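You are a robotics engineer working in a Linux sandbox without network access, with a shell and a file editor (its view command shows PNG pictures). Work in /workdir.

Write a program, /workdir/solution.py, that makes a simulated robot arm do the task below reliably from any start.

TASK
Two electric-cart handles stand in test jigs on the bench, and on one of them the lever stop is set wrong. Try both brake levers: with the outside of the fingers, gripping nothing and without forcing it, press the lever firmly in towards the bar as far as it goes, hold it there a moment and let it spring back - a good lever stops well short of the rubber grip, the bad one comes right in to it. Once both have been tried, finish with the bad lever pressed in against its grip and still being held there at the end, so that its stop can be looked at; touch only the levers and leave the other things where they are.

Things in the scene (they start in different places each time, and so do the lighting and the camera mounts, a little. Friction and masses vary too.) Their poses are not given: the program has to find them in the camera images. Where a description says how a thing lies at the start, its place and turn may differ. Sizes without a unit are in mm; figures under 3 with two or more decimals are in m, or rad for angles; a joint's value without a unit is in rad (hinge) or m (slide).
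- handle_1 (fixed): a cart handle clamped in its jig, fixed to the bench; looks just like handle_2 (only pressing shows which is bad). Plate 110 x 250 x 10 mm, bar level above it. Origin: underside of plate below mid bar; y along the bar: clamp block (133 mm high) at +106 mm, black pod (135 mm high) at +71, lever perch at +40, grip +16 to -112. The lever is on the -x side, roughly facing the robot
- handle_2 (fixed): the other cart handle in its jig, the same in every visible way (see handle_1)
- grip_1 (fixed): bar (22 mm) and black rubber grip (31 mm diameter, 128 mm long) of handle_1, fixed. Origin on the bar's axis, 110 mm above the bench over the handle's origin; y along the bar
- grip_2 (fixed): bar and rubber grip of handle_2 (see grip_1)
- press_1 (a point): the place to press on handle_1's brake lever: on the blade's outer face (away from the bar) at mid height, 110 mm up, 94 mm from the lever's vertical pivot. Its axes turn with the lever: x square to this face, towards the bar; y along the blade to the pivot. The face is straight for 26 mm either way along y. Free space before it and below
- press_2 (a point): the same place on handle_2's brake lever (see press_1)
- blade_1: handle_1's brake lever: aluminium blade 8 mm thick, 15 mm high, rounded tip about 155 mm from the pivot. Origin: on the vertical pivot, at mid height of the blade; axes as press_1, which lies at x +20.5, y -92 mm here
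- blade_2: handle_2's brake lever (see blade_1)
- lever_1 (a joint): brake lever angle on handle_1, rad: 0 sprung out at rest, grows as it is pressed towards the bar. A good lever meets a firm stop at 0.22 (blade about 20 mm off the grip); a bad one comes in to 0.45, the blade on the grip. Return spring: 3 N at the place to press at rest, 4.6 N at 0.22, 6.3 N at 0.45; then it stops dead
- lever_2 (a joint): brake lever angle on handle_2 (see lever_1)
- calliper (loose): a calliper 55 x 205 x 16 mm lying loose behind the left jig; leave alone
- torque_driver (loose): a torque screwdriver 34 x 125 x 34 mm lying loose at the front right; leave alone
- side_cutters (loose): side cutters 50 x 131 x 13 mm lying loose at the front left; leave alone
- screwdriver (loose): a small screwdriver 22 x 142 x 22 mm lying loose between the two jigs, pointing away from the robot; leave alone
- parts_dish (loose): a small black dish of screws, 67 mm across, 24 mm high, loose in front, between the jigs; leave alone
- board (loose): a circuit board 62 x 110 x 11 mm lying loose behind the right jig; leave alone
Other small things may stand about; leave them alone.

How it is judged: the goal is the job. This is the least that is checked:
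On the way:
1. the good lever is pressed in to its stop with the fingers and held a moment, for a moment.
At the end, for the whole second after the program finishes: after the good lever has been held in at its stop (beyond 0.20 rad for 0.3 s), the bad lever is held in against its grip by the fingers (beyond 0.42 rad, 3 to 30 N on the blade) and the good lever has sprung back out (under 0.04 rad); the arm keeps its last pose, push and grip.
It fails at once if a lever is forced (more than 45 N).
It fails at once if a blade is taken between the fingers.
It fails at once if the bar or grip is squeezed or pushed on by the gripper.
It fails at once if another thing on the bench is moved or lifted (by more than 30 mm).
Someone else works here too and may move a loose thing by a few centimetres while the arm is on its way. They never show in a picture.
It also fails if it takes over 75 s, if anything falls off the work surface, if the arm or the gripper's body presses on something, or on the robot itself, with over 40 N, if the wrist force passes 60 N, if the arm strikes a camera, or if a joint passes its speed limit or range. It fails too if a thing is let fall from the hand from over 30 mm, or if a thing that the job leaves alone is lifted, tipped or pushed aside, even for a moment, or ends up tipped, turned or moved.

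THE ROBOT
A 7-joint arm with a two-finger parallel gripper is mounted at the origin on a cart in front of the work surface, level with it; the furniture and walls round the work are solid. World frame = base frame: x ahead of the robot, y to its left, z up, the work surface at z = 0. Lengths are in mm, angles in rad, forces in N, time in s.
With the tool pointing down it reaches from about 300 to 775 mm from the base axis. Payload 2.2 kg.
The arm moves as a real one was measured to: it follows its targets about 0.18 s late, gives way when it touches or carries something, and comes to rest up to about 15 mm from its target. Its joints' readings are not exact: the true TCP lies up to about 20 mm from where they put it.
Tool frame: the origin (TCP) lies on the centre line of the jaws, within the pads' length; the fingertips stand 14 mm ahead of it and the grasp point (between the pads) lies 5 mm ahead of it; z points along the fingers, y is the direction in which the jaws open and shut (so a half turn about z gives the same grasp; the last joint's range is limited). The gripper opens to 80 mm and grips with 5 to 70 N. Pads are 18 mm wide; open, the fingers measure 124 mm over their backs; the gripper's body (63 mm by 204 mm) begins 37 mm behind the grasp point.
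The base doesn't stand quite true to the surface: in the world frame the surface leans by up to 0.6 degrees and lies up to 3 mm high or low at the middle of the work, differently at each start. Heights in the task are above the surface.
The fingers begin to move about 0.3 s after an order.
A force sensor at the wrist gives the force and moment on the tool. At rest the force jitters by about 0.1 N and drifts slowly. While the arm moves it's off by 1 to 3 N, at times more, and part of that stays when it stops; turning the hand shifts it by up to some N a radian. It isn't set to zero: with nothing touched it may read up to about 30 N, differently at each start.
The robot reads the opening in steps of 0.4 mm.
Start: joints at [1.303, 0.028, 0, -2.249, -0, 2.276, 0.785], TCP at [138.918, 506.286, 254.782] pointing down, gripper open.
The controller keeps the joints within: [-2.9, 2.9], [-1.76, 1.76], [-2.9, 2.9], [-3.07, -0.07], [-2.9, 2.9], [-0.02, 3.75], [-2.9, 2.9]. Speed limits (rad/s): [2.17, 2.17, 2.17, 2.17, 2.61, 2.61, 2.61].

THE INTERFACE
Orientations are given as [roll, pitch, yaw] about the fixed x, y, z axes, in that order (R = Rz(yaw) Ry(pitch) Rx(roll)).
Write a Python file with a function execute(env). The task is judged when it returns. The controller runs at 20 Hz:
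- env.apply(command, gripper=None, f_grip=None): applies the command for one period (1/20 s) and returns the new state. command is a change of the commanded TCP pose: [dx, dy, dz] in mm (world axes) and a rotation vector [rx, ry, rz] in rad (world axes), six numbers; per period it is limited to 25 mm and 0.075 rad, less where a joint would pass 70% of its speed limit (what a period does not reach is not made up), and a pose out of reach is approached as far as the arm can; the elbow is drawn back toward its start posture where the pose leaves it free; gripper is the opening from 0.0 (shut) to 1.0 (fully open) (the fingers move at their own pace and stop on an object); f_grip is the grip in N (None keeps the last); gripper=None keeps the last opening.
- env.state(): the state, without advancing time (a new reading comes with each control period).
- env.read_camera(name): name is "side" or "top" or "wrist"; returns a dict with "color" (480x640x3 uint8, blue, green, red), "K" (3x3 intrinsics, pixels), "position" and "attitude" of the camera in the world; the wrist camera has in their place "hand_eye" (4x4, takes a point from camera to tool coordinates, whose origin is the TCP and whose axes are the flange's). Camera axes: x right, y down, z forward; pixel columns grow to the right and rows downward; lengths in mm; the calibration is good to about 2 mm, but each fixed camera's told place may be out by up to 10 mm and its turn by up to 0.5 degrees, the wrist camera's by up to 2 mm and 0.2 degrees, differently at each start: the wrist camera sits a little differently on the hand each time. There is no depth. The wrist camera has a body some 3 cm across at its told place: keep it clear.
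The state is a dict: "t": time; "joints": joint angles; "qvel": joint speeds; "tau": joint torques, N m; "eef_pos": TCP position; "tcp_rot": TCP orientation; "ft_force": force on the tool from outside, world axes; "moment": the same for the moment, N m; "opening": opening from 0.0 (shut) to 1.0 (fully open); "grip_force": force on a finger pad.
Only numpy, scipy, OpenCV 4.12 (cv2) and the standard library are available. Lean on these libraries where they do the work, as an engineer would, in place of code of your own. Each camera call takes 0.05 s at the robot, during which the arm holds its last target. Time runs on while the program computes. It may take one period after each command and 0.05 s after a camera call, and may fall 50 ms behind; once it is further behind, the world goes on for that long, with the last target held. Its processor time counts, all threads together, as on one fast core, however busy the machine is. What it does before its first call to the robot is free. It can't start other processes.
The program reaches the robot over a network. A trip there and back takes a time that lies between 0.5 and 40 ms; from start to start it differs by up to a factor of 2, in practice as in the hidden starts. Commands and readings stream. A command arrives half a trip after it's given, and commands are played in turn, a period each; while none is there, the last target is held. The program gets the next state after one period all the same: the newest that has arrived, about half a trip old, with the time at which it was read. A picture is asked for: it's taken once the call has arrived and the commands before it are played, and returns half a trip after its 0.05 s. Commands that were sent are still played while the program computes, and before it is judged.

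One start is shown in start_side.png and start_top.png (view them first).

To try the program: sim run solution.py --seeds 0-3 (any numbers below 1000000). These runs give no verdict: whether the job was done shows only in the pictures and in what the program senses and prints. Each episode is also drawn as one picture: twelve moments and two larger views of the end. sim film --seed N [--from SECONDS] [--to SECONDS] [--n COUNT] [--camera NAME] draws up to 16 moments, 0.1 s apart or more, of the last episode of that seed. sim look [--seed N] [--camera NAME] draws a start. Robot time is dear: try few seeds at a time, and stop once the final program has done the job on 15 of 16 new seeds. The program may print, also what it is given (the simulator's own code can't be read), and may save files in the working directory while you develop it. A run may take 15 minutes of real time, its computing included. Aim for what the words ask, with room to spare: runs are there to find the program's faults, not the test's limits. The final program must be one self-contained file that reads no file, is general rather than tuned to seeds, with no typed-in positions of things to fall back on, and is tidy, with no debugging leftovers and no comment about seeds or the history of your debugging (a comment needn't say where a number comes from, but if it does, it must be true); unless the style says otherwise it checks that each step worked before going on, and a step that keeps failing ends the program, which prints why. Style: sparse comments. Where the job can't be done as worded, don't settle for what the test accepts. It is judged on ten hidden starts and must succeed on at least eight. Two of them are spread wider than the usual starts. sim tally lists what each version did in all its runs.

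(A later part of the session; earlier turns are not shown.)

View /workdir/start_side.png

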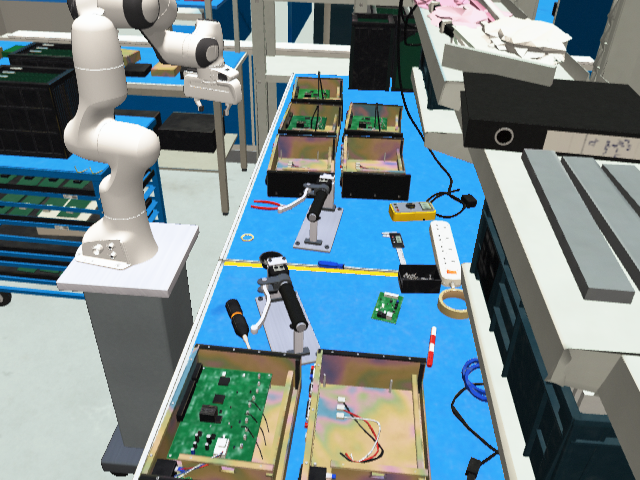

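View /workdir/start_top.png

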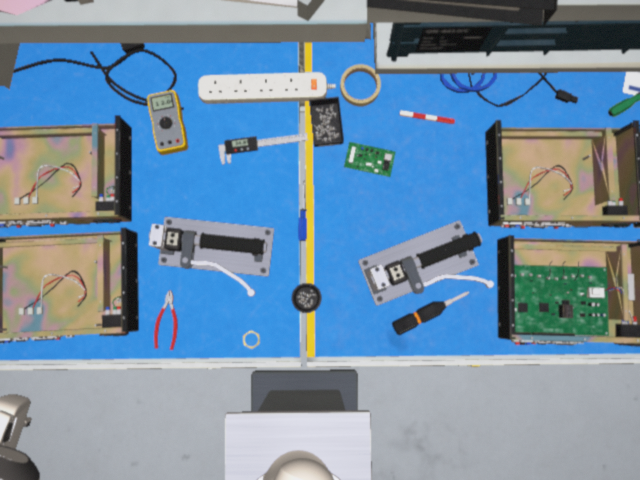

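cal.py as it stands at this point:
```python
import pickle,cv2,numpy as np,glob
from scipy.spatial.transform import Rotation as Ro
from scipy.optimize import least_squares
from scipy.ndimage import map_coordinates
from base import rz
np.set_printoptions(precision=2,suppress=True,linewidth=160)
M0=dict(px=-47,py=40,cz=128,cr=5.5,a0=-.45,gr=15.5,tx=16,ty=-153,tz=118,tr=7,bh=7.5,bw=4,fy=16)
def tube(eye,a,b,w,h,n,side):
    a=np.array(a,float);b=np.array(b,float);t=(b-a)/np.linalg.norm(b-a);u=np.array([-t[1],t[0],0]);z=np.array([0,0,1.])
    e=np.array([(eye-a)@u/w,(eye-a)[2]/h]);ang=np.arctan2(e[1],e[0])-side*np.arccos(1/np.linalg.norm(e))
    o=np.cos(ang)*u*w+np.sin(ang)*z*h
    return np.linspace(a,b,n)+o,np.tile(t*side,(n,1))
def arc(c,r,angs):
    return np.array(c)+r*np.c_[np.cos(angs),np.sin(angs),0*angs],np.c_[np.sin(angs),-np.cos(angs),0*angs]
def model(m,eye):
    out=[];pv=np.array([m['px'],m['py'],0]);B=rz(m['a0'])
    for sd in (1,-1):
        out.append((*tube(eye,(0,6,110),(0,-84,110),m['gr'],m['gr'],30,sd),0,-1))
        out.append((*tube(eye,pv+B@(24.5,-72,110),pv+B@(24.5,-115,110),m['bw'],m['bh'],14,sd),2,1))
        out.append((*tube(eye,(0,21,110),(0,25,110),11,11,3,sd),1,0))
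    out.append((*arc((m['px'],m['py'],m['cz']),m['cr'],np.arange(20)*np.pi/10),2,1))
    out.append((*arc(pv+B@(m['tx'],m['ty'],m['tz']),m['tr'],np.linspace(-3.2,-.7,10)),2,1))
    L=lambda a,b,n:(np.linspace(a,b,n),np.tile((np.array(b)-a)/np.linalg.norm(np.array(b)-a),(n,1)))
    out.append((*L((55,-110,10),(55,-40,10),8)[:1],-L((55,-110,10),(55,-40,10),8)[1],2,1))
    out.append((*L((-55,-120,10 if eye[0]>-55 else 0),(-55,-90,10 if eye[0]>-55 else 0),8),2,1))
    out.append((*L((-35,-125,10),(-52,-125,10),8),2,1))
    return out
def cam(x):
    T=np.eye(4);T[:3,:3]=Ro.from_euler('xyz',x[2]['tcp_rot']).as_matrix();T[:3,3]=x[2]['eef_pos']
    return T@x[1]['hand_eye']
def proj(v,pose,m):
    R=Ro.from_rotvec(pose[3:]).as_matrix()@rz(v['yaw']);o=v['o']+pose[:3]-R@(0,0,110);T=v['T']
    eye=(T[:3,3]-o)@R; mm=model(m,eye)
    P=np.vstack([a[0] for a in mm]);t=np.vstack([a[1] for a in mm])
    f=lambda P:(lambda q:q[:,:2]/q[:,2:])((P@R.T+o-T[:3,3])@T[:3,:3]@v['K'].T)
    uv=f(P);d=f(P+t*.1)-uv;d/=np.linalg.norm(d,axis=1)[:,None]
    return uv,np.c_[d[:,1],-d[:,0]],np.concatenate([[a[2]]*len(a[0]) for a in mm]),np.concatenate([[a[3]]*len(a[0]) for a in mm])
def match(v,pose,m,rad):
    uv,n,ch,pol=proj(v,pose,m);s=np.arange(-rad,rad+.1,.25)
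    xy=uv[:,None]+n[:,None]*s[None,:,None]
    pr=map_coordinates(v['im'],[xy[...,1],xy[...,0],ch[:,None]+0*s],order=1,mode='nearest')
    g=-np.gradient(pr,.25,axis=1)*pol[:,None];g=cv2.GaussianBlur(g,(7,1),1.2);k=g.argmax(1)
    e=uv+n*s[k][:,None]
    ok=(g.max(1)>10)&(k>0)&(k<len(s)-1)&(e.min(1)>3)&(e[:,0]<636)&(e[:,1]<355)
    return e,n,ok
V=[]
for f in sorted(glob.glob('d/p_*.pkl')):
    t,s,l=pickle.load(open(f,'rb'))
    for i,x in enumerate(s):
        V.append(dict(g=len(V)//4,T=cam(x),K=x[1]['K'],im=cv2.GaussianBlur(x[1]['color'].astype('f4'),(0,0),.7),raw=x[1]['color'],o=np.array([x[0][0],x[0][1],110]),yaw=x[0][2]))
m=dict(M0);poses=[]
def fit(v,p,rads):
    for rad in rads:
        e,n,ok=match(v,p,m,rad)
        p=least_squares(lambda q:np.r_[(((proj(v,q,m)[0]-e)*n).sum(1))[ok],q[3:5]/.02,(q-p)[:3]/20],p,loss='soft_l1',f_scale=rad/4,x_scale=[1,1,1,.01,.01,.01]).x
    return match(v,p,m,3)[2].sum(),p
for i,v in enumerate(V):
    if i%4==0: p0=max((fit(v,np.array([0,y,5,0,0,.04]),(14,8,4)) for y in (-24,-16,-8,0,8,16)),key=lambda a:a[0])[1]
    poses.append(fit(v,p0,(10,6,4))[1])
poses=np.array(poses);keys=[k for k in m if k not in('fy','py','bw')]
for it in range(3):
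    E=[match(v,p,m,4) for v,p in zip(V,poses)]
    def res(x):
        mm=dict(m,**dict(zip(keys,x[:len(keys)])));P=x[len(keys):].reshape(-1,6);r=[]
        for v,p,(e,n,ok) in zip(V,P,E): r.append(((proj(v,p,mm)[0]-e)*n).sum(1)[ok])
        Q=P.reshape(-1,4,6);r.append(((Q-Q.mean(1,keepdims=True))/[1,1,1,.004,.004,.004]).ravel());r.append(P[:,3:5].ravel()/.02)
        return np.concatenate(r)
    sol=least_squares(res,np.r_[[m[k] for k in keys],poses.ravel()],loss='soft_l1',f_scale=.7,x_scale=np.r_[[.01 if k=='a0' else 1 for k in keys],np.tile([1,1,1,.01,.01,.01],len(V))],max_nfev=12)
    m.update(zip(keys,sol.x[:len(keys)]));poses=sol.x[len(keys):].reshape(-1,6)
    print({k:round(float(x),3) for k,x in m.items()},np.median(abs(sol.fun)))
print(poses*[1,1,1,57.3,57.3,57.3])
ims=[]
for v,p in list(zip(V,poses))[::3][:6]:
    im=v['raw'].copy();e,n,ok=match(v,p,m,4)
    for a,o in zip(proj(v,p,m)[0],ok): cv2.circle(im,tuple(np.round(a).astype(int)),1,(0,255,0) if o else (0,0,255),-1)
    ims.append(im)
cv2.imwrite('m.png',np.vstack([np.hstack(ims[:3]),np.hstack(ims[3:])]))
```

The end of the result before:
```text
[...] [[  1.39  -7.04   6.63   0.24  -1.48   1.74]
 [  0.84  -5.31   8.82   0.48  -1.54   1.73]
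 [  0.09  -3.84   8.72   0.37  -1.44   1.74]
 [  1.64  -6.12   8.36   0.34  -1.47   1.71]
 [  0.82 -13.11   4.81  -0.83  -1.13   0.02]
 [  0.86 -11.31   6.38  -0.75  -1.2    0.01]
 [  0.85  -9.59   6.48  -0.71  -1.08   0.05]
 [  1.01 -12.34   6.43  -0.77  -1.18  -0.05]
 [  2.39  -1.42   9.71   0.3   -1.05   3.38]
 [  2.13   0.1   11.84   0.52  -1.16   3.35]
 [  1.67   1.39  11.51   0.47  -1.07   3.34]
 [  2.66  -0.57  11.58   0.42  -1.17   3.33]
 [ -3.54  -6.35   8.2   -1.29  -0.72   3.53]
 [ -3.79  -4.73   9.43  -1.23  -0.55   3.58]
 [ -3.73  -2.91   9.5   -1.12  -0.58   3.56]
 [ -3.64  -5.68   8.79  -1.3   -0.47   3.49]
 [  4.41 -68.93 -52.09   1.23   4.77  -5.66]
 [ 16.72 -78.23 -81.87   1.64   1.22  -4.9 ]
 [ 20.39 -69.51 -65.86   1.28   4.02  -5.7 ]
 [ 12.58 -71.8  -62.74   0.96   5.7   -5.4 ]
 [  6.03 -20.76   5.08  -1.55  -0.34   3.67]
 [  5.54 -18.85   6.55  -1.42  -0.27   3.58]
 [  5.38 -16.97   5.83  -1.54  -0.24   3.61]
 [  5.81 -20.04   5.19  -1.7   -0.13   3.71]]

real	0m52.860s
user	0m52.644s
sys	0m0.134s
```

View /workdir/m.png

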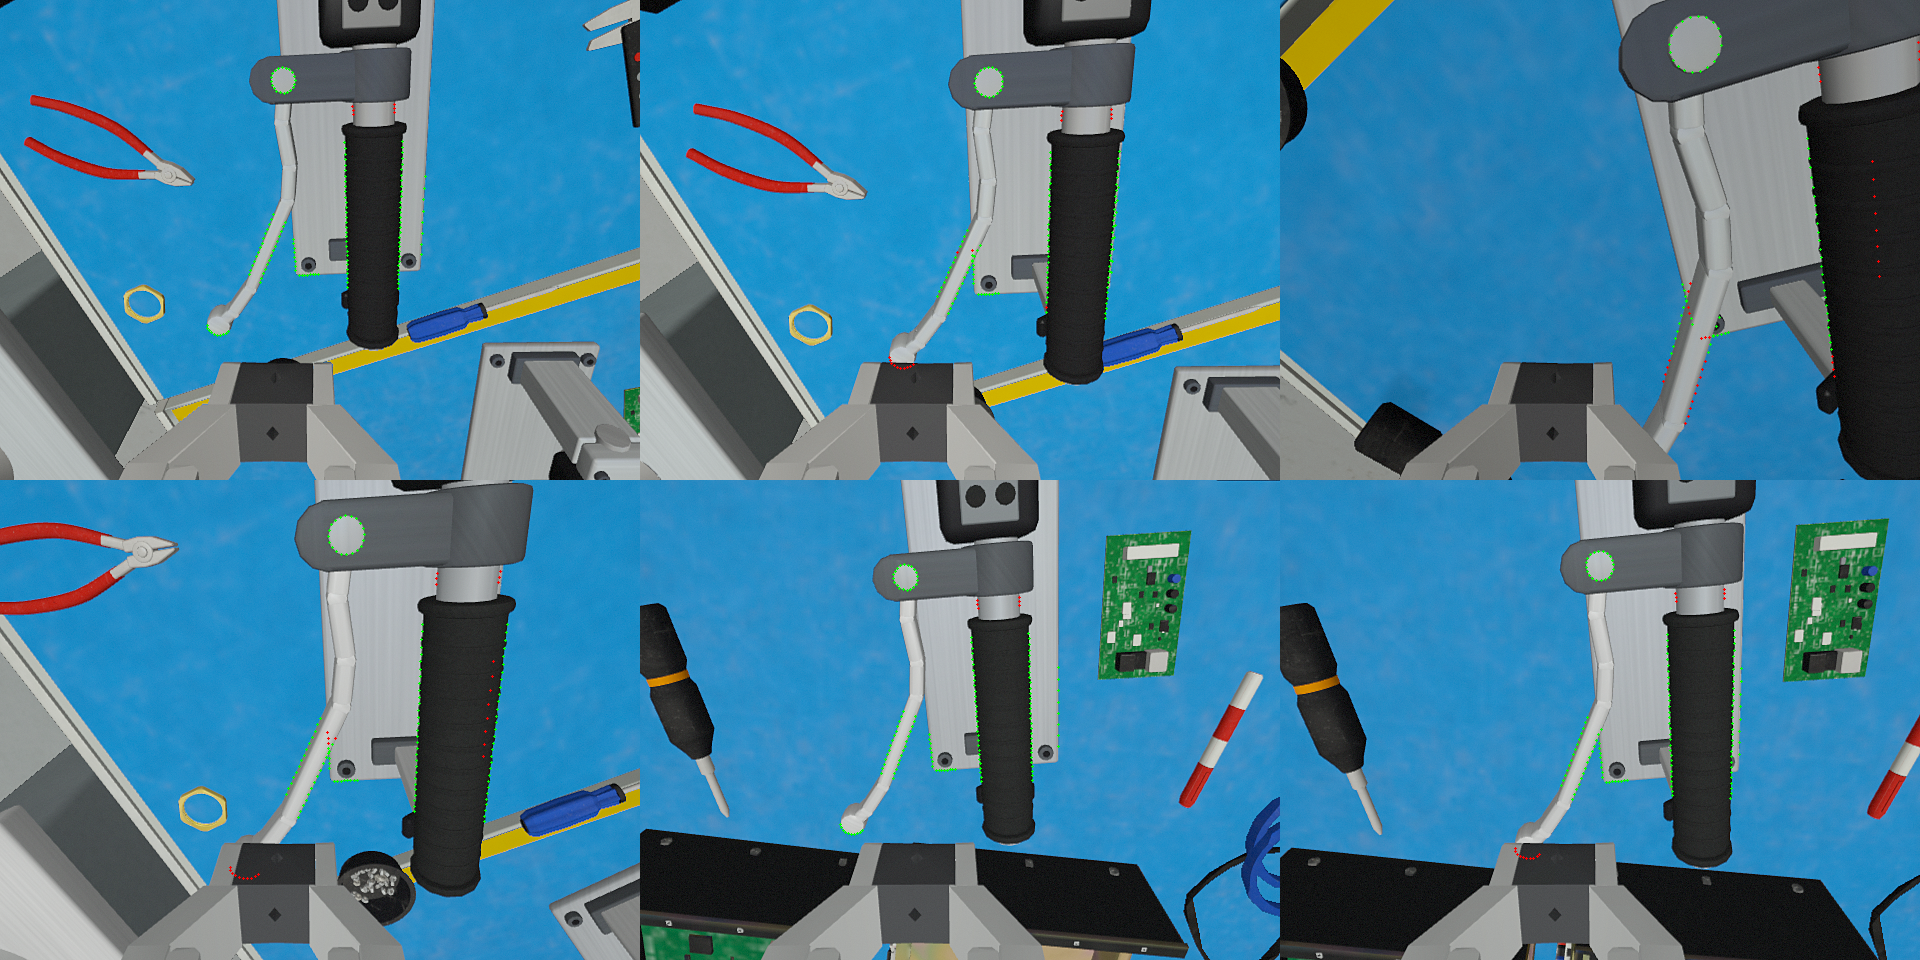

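```bash
cd /workdir; python3 - <<'E'
s=open('cal.py').read()
a=s.index("def tube");b=s.index("def arc")
s=s[:a]+'''def tube(eye,a,b,w,h,n,side,r=None):
    r=w if r is None else r
    a=np.array(a,float);b=np.array(b,float);t=(b-a)/np.linalg.norm(b-a);u=np.array([-t[1],t[0],0]);z=np.array([0,0,1.])
    e=np.array([(eye-a)@u,(eye-a)[2]]);ang=np.arctan2(e[1],e[0])-side*np.arccos(w/np.linalg.norm(e))
    o=(np.cos(ang)*r+np.sign(np.cos(ang))*(w-r))*u+(np.sin(ang)*r+np.sign(np.sin(ang))*(h-r))*z
    return np.linspace(a,b,n)+o,np.tile(t*side,(n,1))
'''+s[b:]
s=s.replace("m['bh'],14,sd)","7.5,14,sd,m['bh'])").replace("px=-47","px=-45.8").replace("bh=7.5","bh=2").replace("tx=16,ty=-153","tx=14.6,ty=-151").replace("cr=5.5","cr=5.8").replace(",'bw')",")")
s=s.replace("m=dict(M0)","V=V[:16]+V[20:]\nm=dict(M0)")
s=s.replace("    return e,n,ok","    if v['T'][2,3]<255: ok[-24:]=False\n    return e,n,ok")
open('cal.py','w').write(s)
E
time OMP_NUM_THREADS=1 python3 cal.py
```

```text
{'px': -45.896, 'py': 40.0, 'cz': 126.904, 'cr': 5.846, 'a0': -0.445, 'gr': 15.704, 'tx': 14.611, 'ty': -153.59, 'tz': 115.159, 'tr': 7.27, 'bh': 1.947, 'bw': 3.858, 'fy': 16.0} 0.2167016326418332
{'px': -45.891, 'py': 40.0, 'cz': 126.752, 'cr': 5.854, 'a0': -0.445, 'gr': 15.703, 'tx': 14.618, 'ty': -152.973, 'tz': 115.95, 'tr': 7.284, 'bh': 2.011, 'bw': 3.854, 'fy': 16.0} 0.24338093550450224
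{'px': -45.913, 'py': 40.0, 'cz': 126.805, 'cr': 5.856, 'a0': -0.445, 'gr': 15.708, 'tx': 14.622, 'ty': -153.139, 'tz': 115.85, 'tr': 7.251, 'bh': 1.966, 'bw': 3.844, 'fy': 16.0} 0.24653182613855462
[[  1.42  -7.04   6.38   0.17  -1.48   1.71]
 [  1.    -5.44   8.25   0.36  -1.53   1.71]
 [  0.25  -3.97   8.45   0.27  -1.31   1.73]
 [  1.78  -6.24   7.8    0.25  -1.47   1.67]
 [  0.84 -13.18   4.46  -0.89  -1.11  -0.01]
 [  0.96 -11.45   5.96  -0.86  -1.17  -0.03]
 [  0.91  -9.72   6.39  -0.8   -0.9   -0.04]
 [  1.15 -12.51   5.78  -0.87  -1.15  -0.08]
 [  2.42  -1.44   9.4    0.24  -1.05   3.35]
 [  2.3   -0.01  11.27   0.37  -1.19   3.33]
 [  1.87   1.22  11.06   0.3   -0.93   3.33]
 [  2.81  -0.68  10.99   0.31  -1.13   3.3 ]
 [ -3.51  -6.37   8.02  -1.34  -0.73   3.5 ]
 [ -3.7   -4.74   9.09  -1.3   -0.6    3.53]
 [ -3.58  -2.93   9.23  -1.35  -0.54   3.52]
 [ -3.53  -5.7    8.34  -1.39  -0.52   3.45]
 [  6.08 -20.85   4.8   -1.57  -0.4    3.63]
 [  5.69 -18.92   6.17  -1.47  -0.34   3.55]
 [  5.54 -17.03   5.73  -1.59  -0.19   3.55]
 [  5.8  -20.07   5.41  -1.65  -0.22   3.56]]

real	0m27.464s
user	0m27.306s
sys	0m0.102s
```

```bash
cd /workdir; cat > solution.py <<'E'
"""Try both brake levers with the back of a shut finger, then hold the bad one in."""
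from dataclasses import dataclass, replace

import cv2
import numpy as np
from scipy.ndimage import gaussian_filter1d, map_coordinates
from scipy.optimize import least_squares
from scipy.spatial.transform import Rotation

DT = 0.05
UP = np.array([0.0, 0.0, 1.0])

# Handle geometry (mm, rad). The handle frame sits on the bar's axis.
BAR_HEIGHT = 110.0
GRIP_RADIUS = 15.7
PIVOT = np.array([-45.9, 40.0, 0.0])
CAP_HEIGHT, CAP_RADIUS = 16.8, 5.85
BLADE_REST_YAW = -0.445
BLADE_FACE, BLADE_THICKNESS, BLADE_HEIGHT = 20.5, 8.0, 15.0
BLADE_TIP, TIP_RADIUS = np.array([14.6, -152.0, 7.5]), 7.25
GOOD_STOP, BAD_STOP = 0.22, 0.45

# The TCP in the blade frame when the straight end of the finger lies on the place to press.
FINGER_BACK = 14.0
CONTACT = np.array([BLADE_FACE - FINGER_BACK, -92.0, 6.0])
STANDOFF = -0.16
SURVEY = np.array([-50.0, -40.0, 155.0])
LIFT = 55.0
TRAVEL_LIFT = 100.0

PRESS_FORCE = 14.0
FORCE_LIMIT = 28.0
STOP_TOLERANCE = 0.07
ATTEMPTS = 3


class StepFailed(Exception):
    pass


def turn(yaw):
    c, s = np.cos(yaw), np.sin(yaw)
    return np.array([[c, -s, 0.0], [s, c, 0.0], [0.0, 0.0, 1.0]])


def hand_down(yaw):
    """Fingers down, jaws square to the line at this yaw, camera on the pivot's side."""
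    return Rotation.from_euler("xyz", [np.pi, 0.0, yaw + np.pi / 2])


@dataclass
class View:
    image: np.ndarray
    K: np.ndarray
    R: np.ndarray
    eye: np.ndarray

    def project(self, points):
        p = (points - self.eye) @ self.R @ self.K.T
        return p[..., :2] / p[..., 2:]


@dataclass
class Handle:
    origin: np.ndarray
    yaw: float
    tilt: tuple = (0.0, 0.0)

    @property
    def R(self):
        return Rotation.from_rotvec([*self.tilt, 0.0]).as_matrix() @ turn(self.yaw)

    def blade_axes(self, angle):
        return self.R @ turn(BLADE_REST_YAW + angle)

    def contact_pose(self, angle, lift=0.0):
        position = self.origin + self.R @ PIVOT + self.blade_axes(angle) @ CONTACT + lift * UP
        tilt = Rotation.from_rotvec([*self.tilt, 0.0])
        return position, tilt * hand_down(self.yaw + BLADE_REST_YAW + angle)

    def angle_at(self, tcp):
        """The lever angle at which the blade would touch the finger."""
        p = (tcp - self.origin - self.R @ PIVOT) @ self.blade_axes(0.0)
        return np.arctan2(p[1], p[0]) - np.arctan2(CONTACT[1], CONTACT[0])


def match_template(view, xs, ys, yaws, height, count):
    """Best places for a dark grip with a pale lever beside it, as (score, handle) pairs."""
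    cell, half = xs[1] - xs[0], int(145 / (xs[1] - xs[0]))
    X, Y = np.meshgrid(xs, ys, indexing="ij")
    uv = view.project(np.dstack([X, Y, np.full_like(X, height)])).astype(np.float32)
    plan = cv2.remap(view.image, uv, None, cv2.INTER_LINEAR, borderMode=cv2.BORDER_REPLICATE)
    plan = plan.astype(np.float32)
    plan /= max(np.median(plan.max(2)), 1.0)
    dark = np.clip((0.55 - plan.max(2)) / 0.25, 0, 1)
    pale = np.clip(plan.min(2), 0, 1)

    def strokes(yaw, width, *lines):
        kernel = np.zeros((2 * half + 1, 2 * half + 1), np.uint8)
        for line in lines:
            p = np.array(line) @ turn(yaw)[:2, :2].T / cell + half
            cv2.polylines(kernel, [np.round(p[:, ::-1] * 16).astype(np.int32)], False, 255,
                          round(width / cell), cv2.LINE_AA, 4)
        return kernel.astype(np.float32) / kernel.sum()

    scores = []
    for yaw in yaws:
        grip = (strokes(yaw, 20, [(0, 5), (0, -100)], [(0, 68), (0, 74)])
                - strokes(yaw, 5, [(25, 5), (25, -100)], [(-25, 5), (-25, -80)], [(-6, 22), (6, 22)]))
        lever = (strokes(yaw, 5, [(-53, -31), (-76, -79), (-97, -103)])
                 - strokes(yaw, 5, [(-67, -27), (-88, -71), (-110, -95)], [(-88, -118), (-104, -118)]))
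        scores.append(cv2.filter2D(dark, -1, grip) + cv2.filter2D(pale, -1, lever))
    scores = np.array(scores)
    best, found = scores.max(0), []
    for _ in range(count):
        i, j = np.unravel_index(best.argmax(), best.shape)
        found.append((best[i, j], Handle(np.array([xs[i], ys[j], height]), yaws[scores[:, i, j].argmax()])))
        best[np.hypot(X - xs[i], Y - ys[j]) < 130] = -np.inf
    return found


GRIP, BLADE, CAP, TIP = range(4)


def beam_edge(eye, start, end, width, height, radius, side, count):
    """Points and tangents along one silhouette of a level beam with rounded corners."""
    along = (end - start) / np.linalg.norm(end - start)
    across = np.cross(UP, along)
    u, z = (eye - start) @ across, (eye - start) @ UP
    bearing = np.arctan2(z, u) - side * np.arccos(min(width / 2 / np.hypot(u, z), 1.0))
    normal = np.array([np.cos(bearing), np.sin(bearing)])
    offset = radius * normal + np.sign(normal) * (np.array([width, height]) / 2 - radius)
    return np.linspace(start, end, count) + offset @ [across, UP], np.tile(side * along, (count, 1))


def disc_edge(centre, radius, bearings):
    radial = np.column_stack([np.cos(bearings), np.sin(bearings), np.zeros_like(bearings)])
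    return centre + radius * radial, np.cross(radial, UP)


def outline(view, handle, angle):
    """The handle's edges in the image: pixels, outward normals and the part each belongs to."""
    R, B = handle.R, turn(BLADE_REST_YAW + angle)
    eye = (view.eye - handle.origin) @ R
    mid = BLADE_FACE + BLADE_THICKNESS / 2
    edges = [(CAP, disc_edge(PIVOT + CAP_HEIGHT * UP, CAP_RADIUS, np.arange(20) * np.pi / 10)),
             (TIP, disc_edge(PIVOT + B @ BLADE_TIP, TIP_RADIUS, np.linspace(-3.2, -0.7, 10)))]
    for side in (1, -1):
        edges.append((GRIP, beam_edge(eye, np.array([0.0, 6, 0]), np.array([0.0, -84, 0]),
                                      2 * GRIP_RADIUS, 2 * GRIP_RADIUS, GRIP_RADIUS, side, 30)))
        edges.append((BLADE, beam_edge(eye, PIVOT + B @ [mid, -69, 0], PIVOT + B @ [mid, -115, 0],
                                       BLADE_THICKNESS, BLADE_HEIGHT, 2.0, side, 20)))
    points = np.vstack([e[0] for _, e in edges]) @ R.T + handle.origin
    tangents = np.vstack([e[1] for _, e in edges]) @ R.T
    part = np.concatenate([np.full(len(e[0]), p) for p, e in edges])
    uv = view.project(points)
    d = view.project(points + 0.1 * tangents) - uv
    return uv, d[:, ::-1] * [1, -1] / np.linalg.norm(d, axis=1, keepdims=True), part


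def find_edges(image, visible, uv, normals, part, reach):
    """The strongest edge of the right polarity near each outline point."""
    steps = np.arange(-reach, reach + 0.1, 0.25)
    xy = uv[:, None] + normals[:, None] * steps[:, None]
    # The grip is darker than its surroundings in blue; the metal is brighter in red.
    channel = np.broadcast_to(np.where(part == GRIP, 0, 2)[:, None], xy.shape[:2])
    profile = map_coordinates(image, [xy[..., 1], xy[..., 0], channel], order=1, mode="nearest")
    slope = 4 * gaussian_filter1d(profile, 3, axis=1, order=1, mode="nearest")
    slope *= np.where(part == GRIP, 1, -1)[:, None]
    k = slope.argmax(1)
    edge = xy[np.arange(len(k)), k]
    strong = (slope.max(1) > 0.04) & (k > 0) & (k < len(steps) - 1)
    return edge, strong & is_visible(visible, edge)


def is_visible(mask, uv):
    return map_coordinates(mask, uv[:, ::-1].T, order=0, cval=0) > 0


def fit_handle(view, visible, guess, angle, reaches):
    """Fit the handle's pose and lever angle to a wrist picture; None if the picture disagrees."""
    image = view.image.astype(np.float32)
    image /= max(np.median(image.max(2)), 1.0)
    start = np.r_[guess.origin, guess.yaw, guess.tilt, angle]
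    spread = np.array([10, 10, 10, 0.1, 0.01, 0.01, 0.02])

    def unpack(x):
        return Handle(x[:3], x[3], tuple(x[4:6])), x[6]

    x = start
    for reach in reaches:
        uv, normals, part = outline(view, *unpack(x))
        edge, good = find_edges(image, visible, uv, normals, part, reach)

        def residuals(x):
            miss = np.sum((outline(view, *unpack(x))[0] - edge) * normals, axis=1)
            return np.r_[miss[good], (x - start) / spread]

        x = least_squares(residuals, x, loss="soft_l1", f_scale=reach / 5, x_scale=spread, max_nfev=5).x
    uv, normals, part = outline(view, *unpack(x))
    edge, good = find_edges(image, visible, uv, normals, part, 4)
    good &= np.linalg.norm(edge - uv, axis=1) < 2.5
    support = np.bincount(part[good], minlength=4)
    if support[GRIP] < 25 or support[BLADE] < 8 or support[CAP] < 7:
        return None
    return unpack(x)


class Robot:
    def __init__(self, env):
        self.env = env
        self.state = env.state()
        self.target = self.position.copy()
        self.target_rotation = self.rotation
        self.sag = np.zeros(3)

    @property
    def position(self):
        return np.asarray(self.state["eef_pos"])

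    @property
    def rotation(self):
        return Rotation.from_euler("xyz", self.state["tcp_rot"])

    @property
    def force(self):
        return np.asarray(self.state["ft_force"])

    def command(self, position, rotation):
        change = np.r_[position - self.target, (rotation * self.target_rotation.inv()).as_rotvec()]
        self.state = self.env.apply(change, gripper=0.0, f_grip=20.0)
        self.target, self.target_rotation = np.array(position), rotation

    def wait(self, seconds):
        """Hold the target and return the mean force."""
        forces = []
        for _ in range(round(seconds / DT)):
            self.command(self.target, self.target_rotation)
            forces.append(self.force)
        return np.mean(forces, axis=0)

    def move(self, position, rotation, speed=220.0, guard=None):
        """Straight move; with a guard (N) it backs off and fails on meeting that much force."""
        start, start_rotation, zero = self.target, self.target_rotation, self.force
        shift = position + self.sag - start
        spin = (rotation * start_rotation.inv()).as_rotvec()
        count = int(max(np.linalg.norm(shift) / speed, np.linalg.norm(spin) / 0.7, 0.4) / DT)
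        for u in 0.5 - 0.5 * np.cos(np.linspace(0, np.pi, count + 1)[1:]):
            self.command(start + u * shift, Rotation.from_rotvec(u * spin) * start_rotation)
            if guard and np.linalg.norm(self.force - zero) > guard:
                self.move(start - self.sag, start_rotation)
                raise StepFailed("the hand met something on its way")

    def settle(self, position, tolerance):
        """Trim the target until the arm rests at this position."""
        self.wait(0.3)
        for _ in range(30):
            error = position - self.position
            if np.linalg.norm(error) < tolerance:
                break
            trim = np.clip(0.12 * error, -1.5, 1.5)
            self.sag += trim
            self.command(self.target + trim, self.target_rotation)
        self.wait(0.2)
        if np.linalg.norm(position - self.position) > tolerance + 4:
            raise StepFailed("the arm does not reach its place")

    def top_view(self):
        shot = self.env.read_camera("top")
        R = Rotation.from_euler("xyz", shot["attitude"]).as_matrix()
        return View(shot["color"], np.asarray(shot["K"]), R, np.asarray(shot["position"]))

    def wrist_view(self):
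        """A wrist picture and the mask of what the shut fingers leave visible in it."""
        shot = self.env.read_camera("wrist")
        self.wait(DT)
        mount, R = np.asarray(shot["hand_eye"]), self.rotation.as_matrix()
        view = View(shot["color"], np.asarray(shot["K"]), R @ mount[:3, :3], self.position + R @ mount[:3, 3])
        visible = np.zeros(view.image.shape[:2], np.uint8)
        visible[3:-3, 3:-3] = 1
        flank = np.array([[7, 15.5, 14], [9, 15.5, -6], [10, 27, -21], [10, 27, -30]])
        fingers = np.vstack([flank, flank[::-1] * [1, -1, 1]]) @ R.T + self.position
        cv2.fillPoly(visible, [view.project(fingers).astype(np.int32)], 0)
        return view, visible


def retry(what, action):
    for _ in range(ATTEMPTS):
        try:
            return action()
        except StepFailed as error:
            reason = error
            print(f"{what}: {error}")
    raise StepFailed(f"{what} kept failing: {reason}")


def find_handles(robot):
    found = match_template(robot.top_view(), np.arange(200, 850, 2.5), np.arange(-520, 520, 2.5),
                           np.radians(np.arange(-60, 61, 4)), BAR_HEIGHT, 2)
    if min(score for score, _ in found) < 0.9:
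        raise StepFailed("the top camera does not show two handles")
    return sorted((handle for _, handle in found), key=lambda h: np.linalg.norm(h.origin - robot.position))


def survey(robot, rough):
    """Locate the handle from above with the wrist camera, in the arm's own coordinates."""
    robot.move(rough.origin + rough.R @ SURVEY, hand_down(rough.yaw))
    robot.wait(0.5)
    view, visible = robot.wrist_view()
    span = np.arange(-180, 180, 2.0)
    guesses = [match_template(view, rough.origin[0] + span, rough.origin[1] + span,
                              rough.yaw + np.radians(np.arange(-9, 10, 3)), BAR_HEIGHT + rise, 1)[0]
               for rise in (-18, 0, 18)]
    for _, guess in sorted(guesses, key=lambda g: -g[0]):
        fit = fit_handle(view, visible, guess, 0.0, (16, 10, 6, 4))
        if fit and abs(fit[1]) < 0.04 and np.linalg.norm(fit[0].origin - rough.origin) < 70:
            return fit[0]
    raise StepFailed("the wrist camera does not show the handle")


def look_at_free_lever(robot, handle):
    """Refresh the handle's pose and check that its lever stands fully out."""
    fit = fit_handle(*robot.wrist_view(), handle, 0.0, (16, 8, 4))
    if fit is None or abs(fit[1]) > 0.04:
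        raise StepFailed("the lever is not seen standing out at rest")
    return fit[0]


def approach(robot, handle):
    """Lower the shut fingers into the free space before the lever."""
    above = handle.contact_pose(STANDOFF, LIFT)
    robot.move(*above)
    robot.settle(above[0], 3.0)
    handle = look_at_free_lever(robot, handle)
    if robot.state["opening"] > 0.05:
        raise StepFailed("the fingers are not shut")
    ready = handle.contact_pose(STANDOFF)
    robot.move(*ready, speed=50.0, guard=9.0)
    robot.settle(ready[0], 1.5)
    return handle


def press(robot, handle, hold):
    """Follow the lever's arc until it has stood still under the pressing force; return its angle."""
    zero = robot.wait(0.2)
    steady = []
    for _ in range(round(10 / DT)):
        angle = handle.angle_at(robot.position)
        inward = handle.blade_axes(np.clip(angle, 0.0, BAD_STOP))[:, 0]
        load = zero - robot.force
        push = load @ inward
        if np.linalg.norm(load) > FORCE_LIMIT:
            raise StepFailed("too much force on the finger")
        if angle > BAD_STOP + STOP_TOLERANCE:
            raise StepFailed("the finger met no stop")
        steady = steady + [angle] if abs(push - PRESS_FORCE) < 2.5 else []
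        recent = steady[-round(hold / DT):]
        if len(recent) == round(hold / DT) and np.ptp(recent) < 0.015:
            return angle, push
        on_arc, rotation = handle.contact_pose(angle)
        drift = on_arc - robot.position
        speed = np.clip(2.5 * (PRESS_FORCE - push), -15.0, 25.0)
        robot.command(robot.target + DT * (speed * inward + 1.0 * drift), rotation)
    raise StepFailed("the lever did not come to rest at a stop")


def release(robot, handle):
    """Ease back along the arc, then lift clear."""
    now = handle.angle_at(robot.position)
    lead = robot.target - handle.contact_pose(now)[0]
    for u in np.linspace(0, 1, max(int((now - STANDOFF) / 0.5 / DT), 10)):
        position, rotation = handle.contact_pose(now + u * (STANDOFF - now))
        robot.command(position + (1 - u) * lead + u * robot.sag, rotation)
    robot.wait(0.3)
    robot.move(*handle.contact_pose(STANDOFF, LIFT), speed=100.0)
    robot.wait(0.4)


def press_to_stop(robot, handle, hold, stops):
    """Press and stay there; return the refreshed handle and which of the stops the lever met."""
    handle = approach(robot, handle)
    try:
        angle, push = press(robot, handle, hold)
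        print(f"lever stopped at {angle:.3f} rad under {push:.1f} N")
        stop = min(stops, key=lambda s: abs(s - angle))
        if abs(stop - angle) > STOP_TOLERANCE:
            raise StepFailed("the lever is not at the stop expected")
    except StepFailed:
        release(robot, handle)
        raise
    return handle, stop


def try_lever(robot, handle):
    handle, stop = press_to_stop(robot, handle, 0.8, (GOOD_STOP, BAD_STOP))
    release(robot, handle)
    return look_at_free_lever(robot, handle), stop


def rise(robot):
    robot.move(robot.target - robot.sag + (TRAVEL_LIFT - LIFT) * UP, robot.target_rotation)


def do_job(robot):
    tried = []
    for rough in retry("finding the handles", lambda: find_handles(robot)):
        if tried:
            rise(robot)
        handle = retry("locating a handle", lambda: survey(robot, rough))
        tried.append(retry("trying a lever", lambda: try_lever(robot, handle)))
    bad = [handle for handle, stop in tried if stop == BAD_STOP]
    if len(bad) != 1:
        raise StepFailed(f"{len(bad)} levers came in to the grip, not one")
    if bad[0] is not tried[-1][0]:
        rise(robot)
        robot.move(*bad[0].contact_pose(STANDOFF, TRAVEL_LIFT))
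    retry("holding the bad lever", lambda: press_to_stop(robot, bad[0], 1.0, (BAD_STOP,)))
    print(f"holding the bad lever of the handle at {np.round(bad[0].origin[:2])} mm against its grip")


def execute(env):
    try:
        do_job(Robot(env))
    except StepFailed as error:
        print(f"stopped: {error}")
E
sed -i 's/import dataclass, replace/import dataclass/' solution.py
cat > rec.py <<'E'

import pickle
_exec=execute
class _P:
    def __init__(s,e): s.e=e; s.log=[]; s.shots=[]; s.marks=[]
    def state(s): return s.e.state()
    def apply(s,c,**k):
        r=s.e.apply(c,**k); s.log.append((c,r)); return r
    def read_camera(s,n):
        c=s.e.read_camera(n); s.shots.append((n,c,s.e.state())); return c
_press=press; _fit=fit_handle; _E=[None]
def press(robot,handle,hold):
    i=len(_E[0].log); r=_press(robot,handle,hold); _E[0].marks.append((i,len(_E[0].log),handle.origin,handle.yaw,handle.tilt)); _E[0].read_camera('wrist'); return r
def fit_handle(v,m,g,a,r):
    f=_fit(v,m,g,a,r)
    print('  fit',None if f is None else (np.round(f[0].origin,1),np.round(f[0].origin-g.origin,1),np.round([f[0].yaw,*f[0].tilt,f[1]],3)))
    return f
def execute(env):
    p=_E[0]=_P(env); _exec(p)
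    for _ in range(24): p.apply(np.zeros(6))
    p.read_camera('wrist')
    n='d/r_%d.pkl'%(p.shots[0][1]['position'][0]*100); print(n)
    pickle.dump((p.log,p.shots,p.marks),open('/workdir/'+n,'wb'))
E
cat > t3.py <<'E'
import pickle,glob,time
from solution import *
import solution as S
np.set_printoptions(precision=2,suppress=True,linewidth=160)
class E:
    def __init__(s,c,st): s.c,s.s=c,st
    def state(s): return s.s
    def apply(s,*a,**k): return s.s
    def read_camera(s,n): return s.c
for f in sorted(glob.glob('d/p_*.pkl')):
    t,s,l=pickle.load(open(f,'rb'))
    H=find_handles(Robot(E(t,l[0][0])))
    for i,x in enumerate(s):
        r=Robot(E(x[1],x[2]));t0=time.time()
        h=survey(r,H[i//4]) if i%4==0 else look_at_free_lever(r,h)
        print(h.origin-[*x[0][:2],110],np.degrees([*h.tilt,h.yaw-x[0][2]]),round(time.time()-t0,2))
E
OMP_NUM_THREADS=1 python3 t3.py
```

```text
[ 1.42 -7.23  5.83] [-0.44 -1.69  1.61] 0.21
[ 1.03 -5.86  7.92] [-0.52 -2.15  1.48] 0.07
[ 0.42 -4.22  8.08] [-0.08 -1.95  1.53] 0.06
[ 1.93 -6.53  7.23] [-0.28 -2.13  1.57] 0.06
[  0.82 -12.96   3.57] [ 0.01 -0.17  0.3 ] 0.18
[  1.15 -11.49   5.45] [-1.   -1.56  0.04] 0.06
[ 1.42 -9.63  5.49] [-0.54 -1.63  0.08] 0.06
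[  1.44 -12.6    5.01] [-1.04 -1.86 -0.03] 0.06
[ 2.42 -1.53  8.83] [-0.12 -1.01  3.34] 0.2
[ 2.33 -0.25 10.99] [-0.19 -1.56  3.2 ] 0.06
[ 1.98  0.91 10.65] [-0.16 -1.48  3.14] 0.06
[ 2.94 -0.93 10.48] [-0.25 -1.62  3.2 ] 0.06
[-3.53 -6.27  8.37] [-0.92 -0.54  3.45] 0.19
[-3.64 -4.81  9.08] [-1.31 -1.08  3.47] 0.06
[-3.4  -2.91  8.95] [-1.15 -1.29  3.39] 0.05
[-3.31 -5.73  7.61] [-1.37 -1.31  3.46] 0.06
[ 16.91 -15.81   3.47] [-5.05 -4.67  0.39] 0.2
[ 16.32 -13.59   6.37] [-2.71 -1.81  0.36] 0.06
[ 15.96 -11.79   6.8 ] [-2.45 -1.05  0.11] 0.06
[ 16.91 -13.91   6.24] [-2.14 -1.21  0.7 ] 0.07
[  6.35 -21.47   4.76] [-2.25 -2.33  3.4 ] 0.2
[  7.52 -20.97   3.73] [-2.35 -9.55  2.47] 0.05
[  9.75 -18.65  -2.  ] [-2.44 -9.42  2.05] 0.04
[  7.69 -22.36   2.92] [-2.91 -9.54  2.42] 0.06
```

```bash
cd /workdir; python3 - <<'E'
s=open('solution.py').read()
s=s.replace('''    start = np.r_[guess.origin, guess.yaw, guess.tilt, angle]
    spread = np.array([10, 10, 10, 0.1, 0.01, 0.01, 0.02])
''','''    x = np.r_[guess.origin, guess.yaw, guess.tilt, angle]
    prior = np.r_[guess.origin, guess.yaw, 0.0, 0.0, angle]
    spread = np.array([10, 10, 10, 0.1, 0.005, 0.005, 0.005])
''').replace("    x = start\n","")
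s=s.replace('''            return np.r_[miss[good], (x - start) / spread]

        x = least_squares(residuals, x, loss="soft_l1", f_scale=reach / 5, x_scale=spread, max_nfev=5).x
''','''            softened = miss[good] / (1 + (4 * miss[good] / reach) ** 2) ** 0.25
            return np.r_[softened, (x - prior) / spread]

        x = least_squares(residuals, x, x_scale=spread, max_nfev=5).x
''')
open('solution.py','w').write(s)
s=open('t3.py').read()
s+='''        if i in(4,6):
            v,m=r.wrist_view();im=v.image.copy();im[m==0]//=2;im=cv2.resize(im,None,fx=1.5,fy=1.5)
            for p in outline(v,h,0)[0]: cv2.circle(im,tuple(np.round(p*1.5+.25).astype(int)),1,(0,0,255),-1)
            ims.append(im)
cv2.imwrite('m.png',np.vstack([np.hstack(ims[2:4]),np.hstack(ims[4:6])]))
'''
s=s.replace("class E:","ims=[]\nclass E:")
open('t3.py','w').write(s)
E
OMP_NUM_THREADS=1 python3 t3.py
```

View /workdir/m.png

```text
[ 1.52 -6.99  4.76] [ 0.08 -0.65  1.83] 0.22
[ 0.75 -5.61  8.35] [-0.06 -0.58  1.68] 0.07
[ 0.11 -4.07  8.33] [-0.03 -0.7   1.69] 0.07
[ 1.57 -6.38  7.86] [-0.05 -0.44  1.68] 0.07
[  0.94 -12.85   3.95] [-0.1  -0.37  0.14] 0.22
[  0.99 -11.06   6.02] [-0.17 -0.45  0.28] 0.07
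[ 1.32 -9.26  5.5 ] [-0.03 -0.63  0.43] 0.07
[  1.21 -12.14   5.69] [-0.13 -0.38  0.22] 0.07
[ 2.49 -1.38  7.98] [ 0.06 -0.46  3.47] 0.21
[ 2.06 -0.22 11.35] [-0.05 -0.46  3.25] 0.07
[ 1.77  1.01 10.82] [-0.08 -0.55  3.25] 0.07
[ 2.64 -0.84 10.99] [-0.06 -0.36  3.29] 0.07
[-3.57 -6.09  9.07] [-0.32 -0.03  3.44] 0.21
[-3.72 -4.23  9.07] [-0.21 -0.23  3.79] 0.07
[-3.52 -2.23  8.89] [ 0.04 -0.36  3.89] 0.07
[-3.49 -5.04  7.81] [-0.11 -0.17  3.79] 0.07
[ 16.62 -13.56   4.98] [-0.12 -0.28  1.39] 0.23
[ 15.99 -11.96   7.33] [-0.12 -0.21  1.4 ] 0.07
[16.27 -9.83  6.24] [ 0.09 -0.24  1.59] 0.07
[ 16.7  -12.67   7.06] [-0.06 -0.19  1.43] 0.07
[  5.94 -20.43   5.83] [-0.38 -0.18  3.53] 0.23
[  5.76 -18.29   5.54] [-0.21 -0.3   3.89] 0.07
[  5.67 -16.     4.57] [-0.03  0.09  4.13] 0.07
[  5.85 -19.45   4.84] [-0.15 -0.28  3.77] 0.07
```

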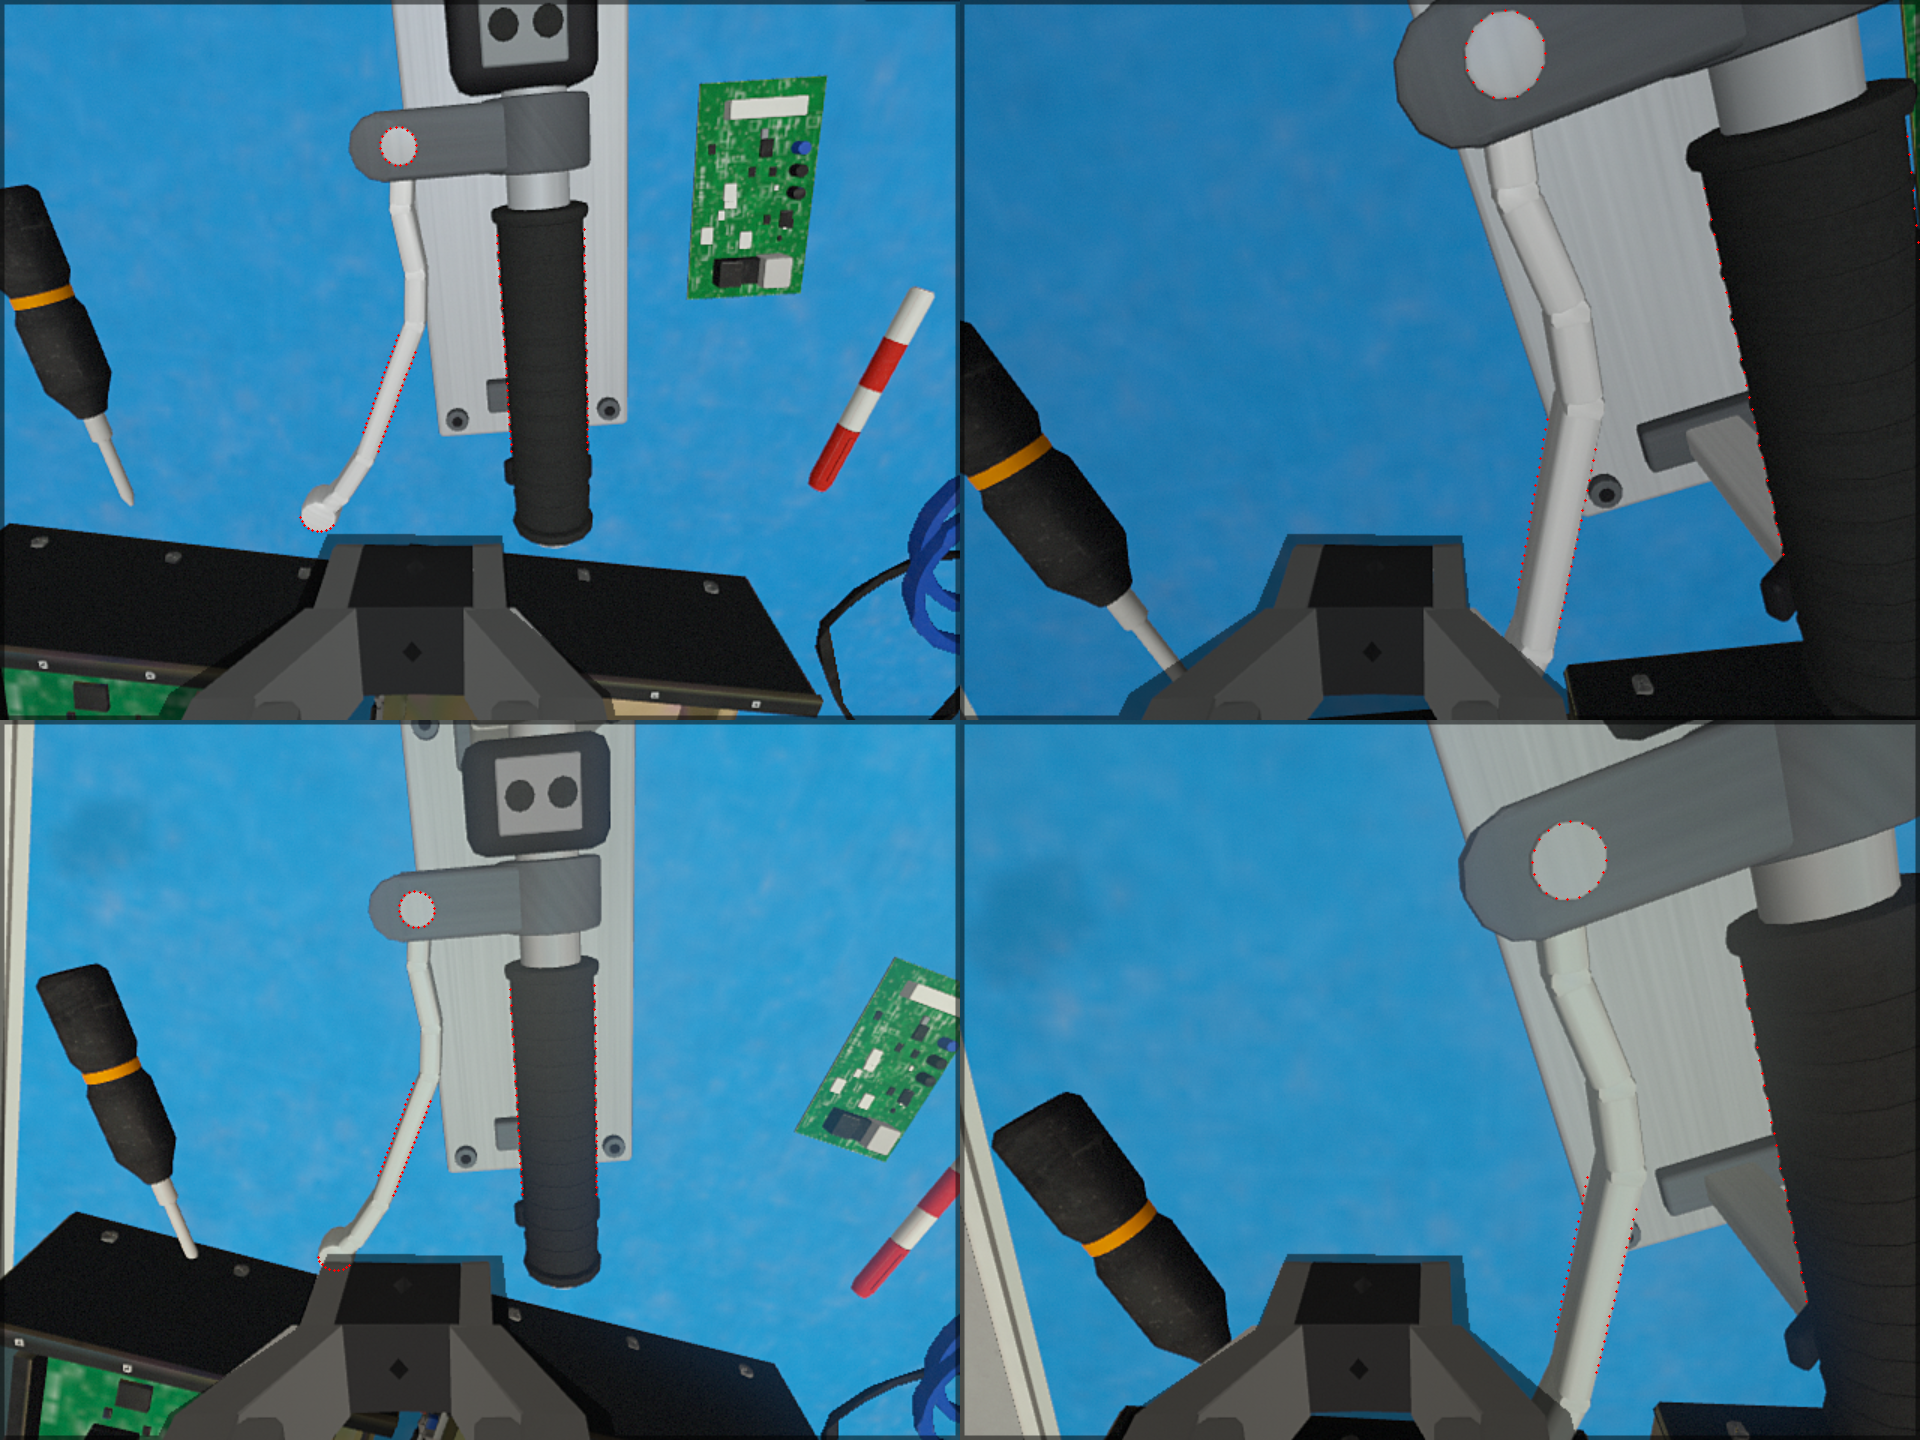

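```bash
cd /workdir; python3 - <<'E'
s=open('solution.py').read()
s=s.replace('''LIFT = 55.0
TRAVEL_LIFT = 100.0
''','''CLOSE_LOOK, CLOSE_LOOK_YAW = np.array([-90.0, -22.0, 68.0]), -0.25
TRAVEL_RISE = 40.0
''')
s=s.replace("def contact_pose(self, angle, lift=0.0):","def contact_pose(self, angle):").replace(" + lift * UP","")
s=s.replace('''    def angle_at(self''','''    def look_pose(self, rise=0.0):
        return self.origin + self.R @ CLOSE_LOOK + rise * UP, hand_down(self.yaw + CLOSE_LOOK_YAW)

    def angle_at(self''')
s=s.replace("handle.contact_pose(STANDOFF, LIFT)","handle.look_pose()").replace("bad[0].contact_pose(STANDOFF, TRAVEL_LIFT)","bad[0].look_pose(TRAVEL_RISE)").replace("(TRAVEL_LIFT - LIFT)","TRAVEL_RISE")
open('solution.py','w').write(s)
E
cat solution.py rec.py > dev.py; sim run dev.py --seeds 0-1
```

```text
seed 0: ran (41.01 s, 0.61 s of it while the program computed)
  peaks (forces smoothed over 0.04 s; joint_speed as a share of its limit): {'wrist_N': 15.47, 'joint_speed': 0.47}
  printed:
      fit (array([520.4, 176.3, 118.4]), array([2.9, 4.3, 8.4]), array([-0.376,  0.002, -0.009, -0.002]))
      fit (array([519.1, 177.4, 121.9]), array([-1.3,  1.1,  3.5]), array([-0.381, -0.002, -0.009, -0.002]))
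    lever stopped at 0.189 rad under 12.9 N
      fit (array([519.3, 177.4, 121.9]), array([0.3, 0. , 0.1]), array([-0.377, -0.002, -0.009, -0.003]))
      fit (array([ 609.4, -235.7,  119.1]), array([0.9, 8.3, 9.1]), array([ 0.192, -0.006, -0.001,  0.002]))
      fit (array([ 609. , -233. ,  119.6]), array([-0.4,  2.7,  0.5]), array([ 0.198, -0.006, -0.005, -0.002]))
    lever stopped at 0.409 rad under 13.3 N
      fit (array([ 607.4, -233.4,  118.1]), array([-1.5, -0.4, -1.5]), array([ 0.199, -0.005, -0.005, -0.001]))
      fit (array([ 608.5, -233.2,  119.4]), array([1.1, 0.2, 1.3]), array([ 0.198, -0.006, -0.004, -0.002]))
    lever stopped at 0.414 rad under 13.2 N
    holding the bad lever of the handle at [ 607. -233.] mm against its grip
    d/r_37256.pkl
seed 1: ran (44.13 s, 0.6 s of it while the program computed)
  peaks (forces smoothed over 0.04 s; joint_speed as a share of its limit): {'wrist_N': 16.05, 'joint_speed': 0.49}
  printed:
      fit (array([549.2, 149.3, 116.3]), array([2.7, 2.3, 6.3]), array([-0.065, -0.002, -0.003, -0.002]))
      fit (array([547.9, 151.1, 117.6]), array([-1.3,  1.8,  1.3]), array([-0.063, -0.003, -0.006, -0.002]))
    lever stopped at 0.436 rad under 13.2 N
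      fit (array([548.1, 151. , 117.7]), array([ 0.2, -0.1,  0.1]), array([-0.06 , -0.003, -0.007, -0.002]))
      fit (array([ 536.3, -230.1,  115.2]), array([0.8, 5.4, 5.2]), array([ 0.369, -0.005, -0.004,  0.004]))
      fit (array([ 534.9, -227. ,  116.6]), array([-1.5,  3.1,  1.4]), array([ 0.372, -0.009, -0.002,  0.   ]))
    lever stopped at 0.201 rad under 13.0 N
      fit (array([ 533.5, -227.3,  115.1]), array([-1.3, -0.3, -1.5]), array([ 0.374, -0.007, -0.003, -0.   ]))
      fit (array([548.1, 150.4, 117.7]), array([-0. , -0.6,  0. ]), array([-0.061, -0.003, -0.005, -0.003]))
    lever stopped at 0.434 rad under 13.6 N
    holding the bad lever of the handle at [548. 151.] mm against its grip
    d/r_37866.pkl
seed 0 drawn, picture: /workdir/pics/film_6_0.png
seed 1 drawn, picture: /workdir/pics/film_6_1.png
2 run
```

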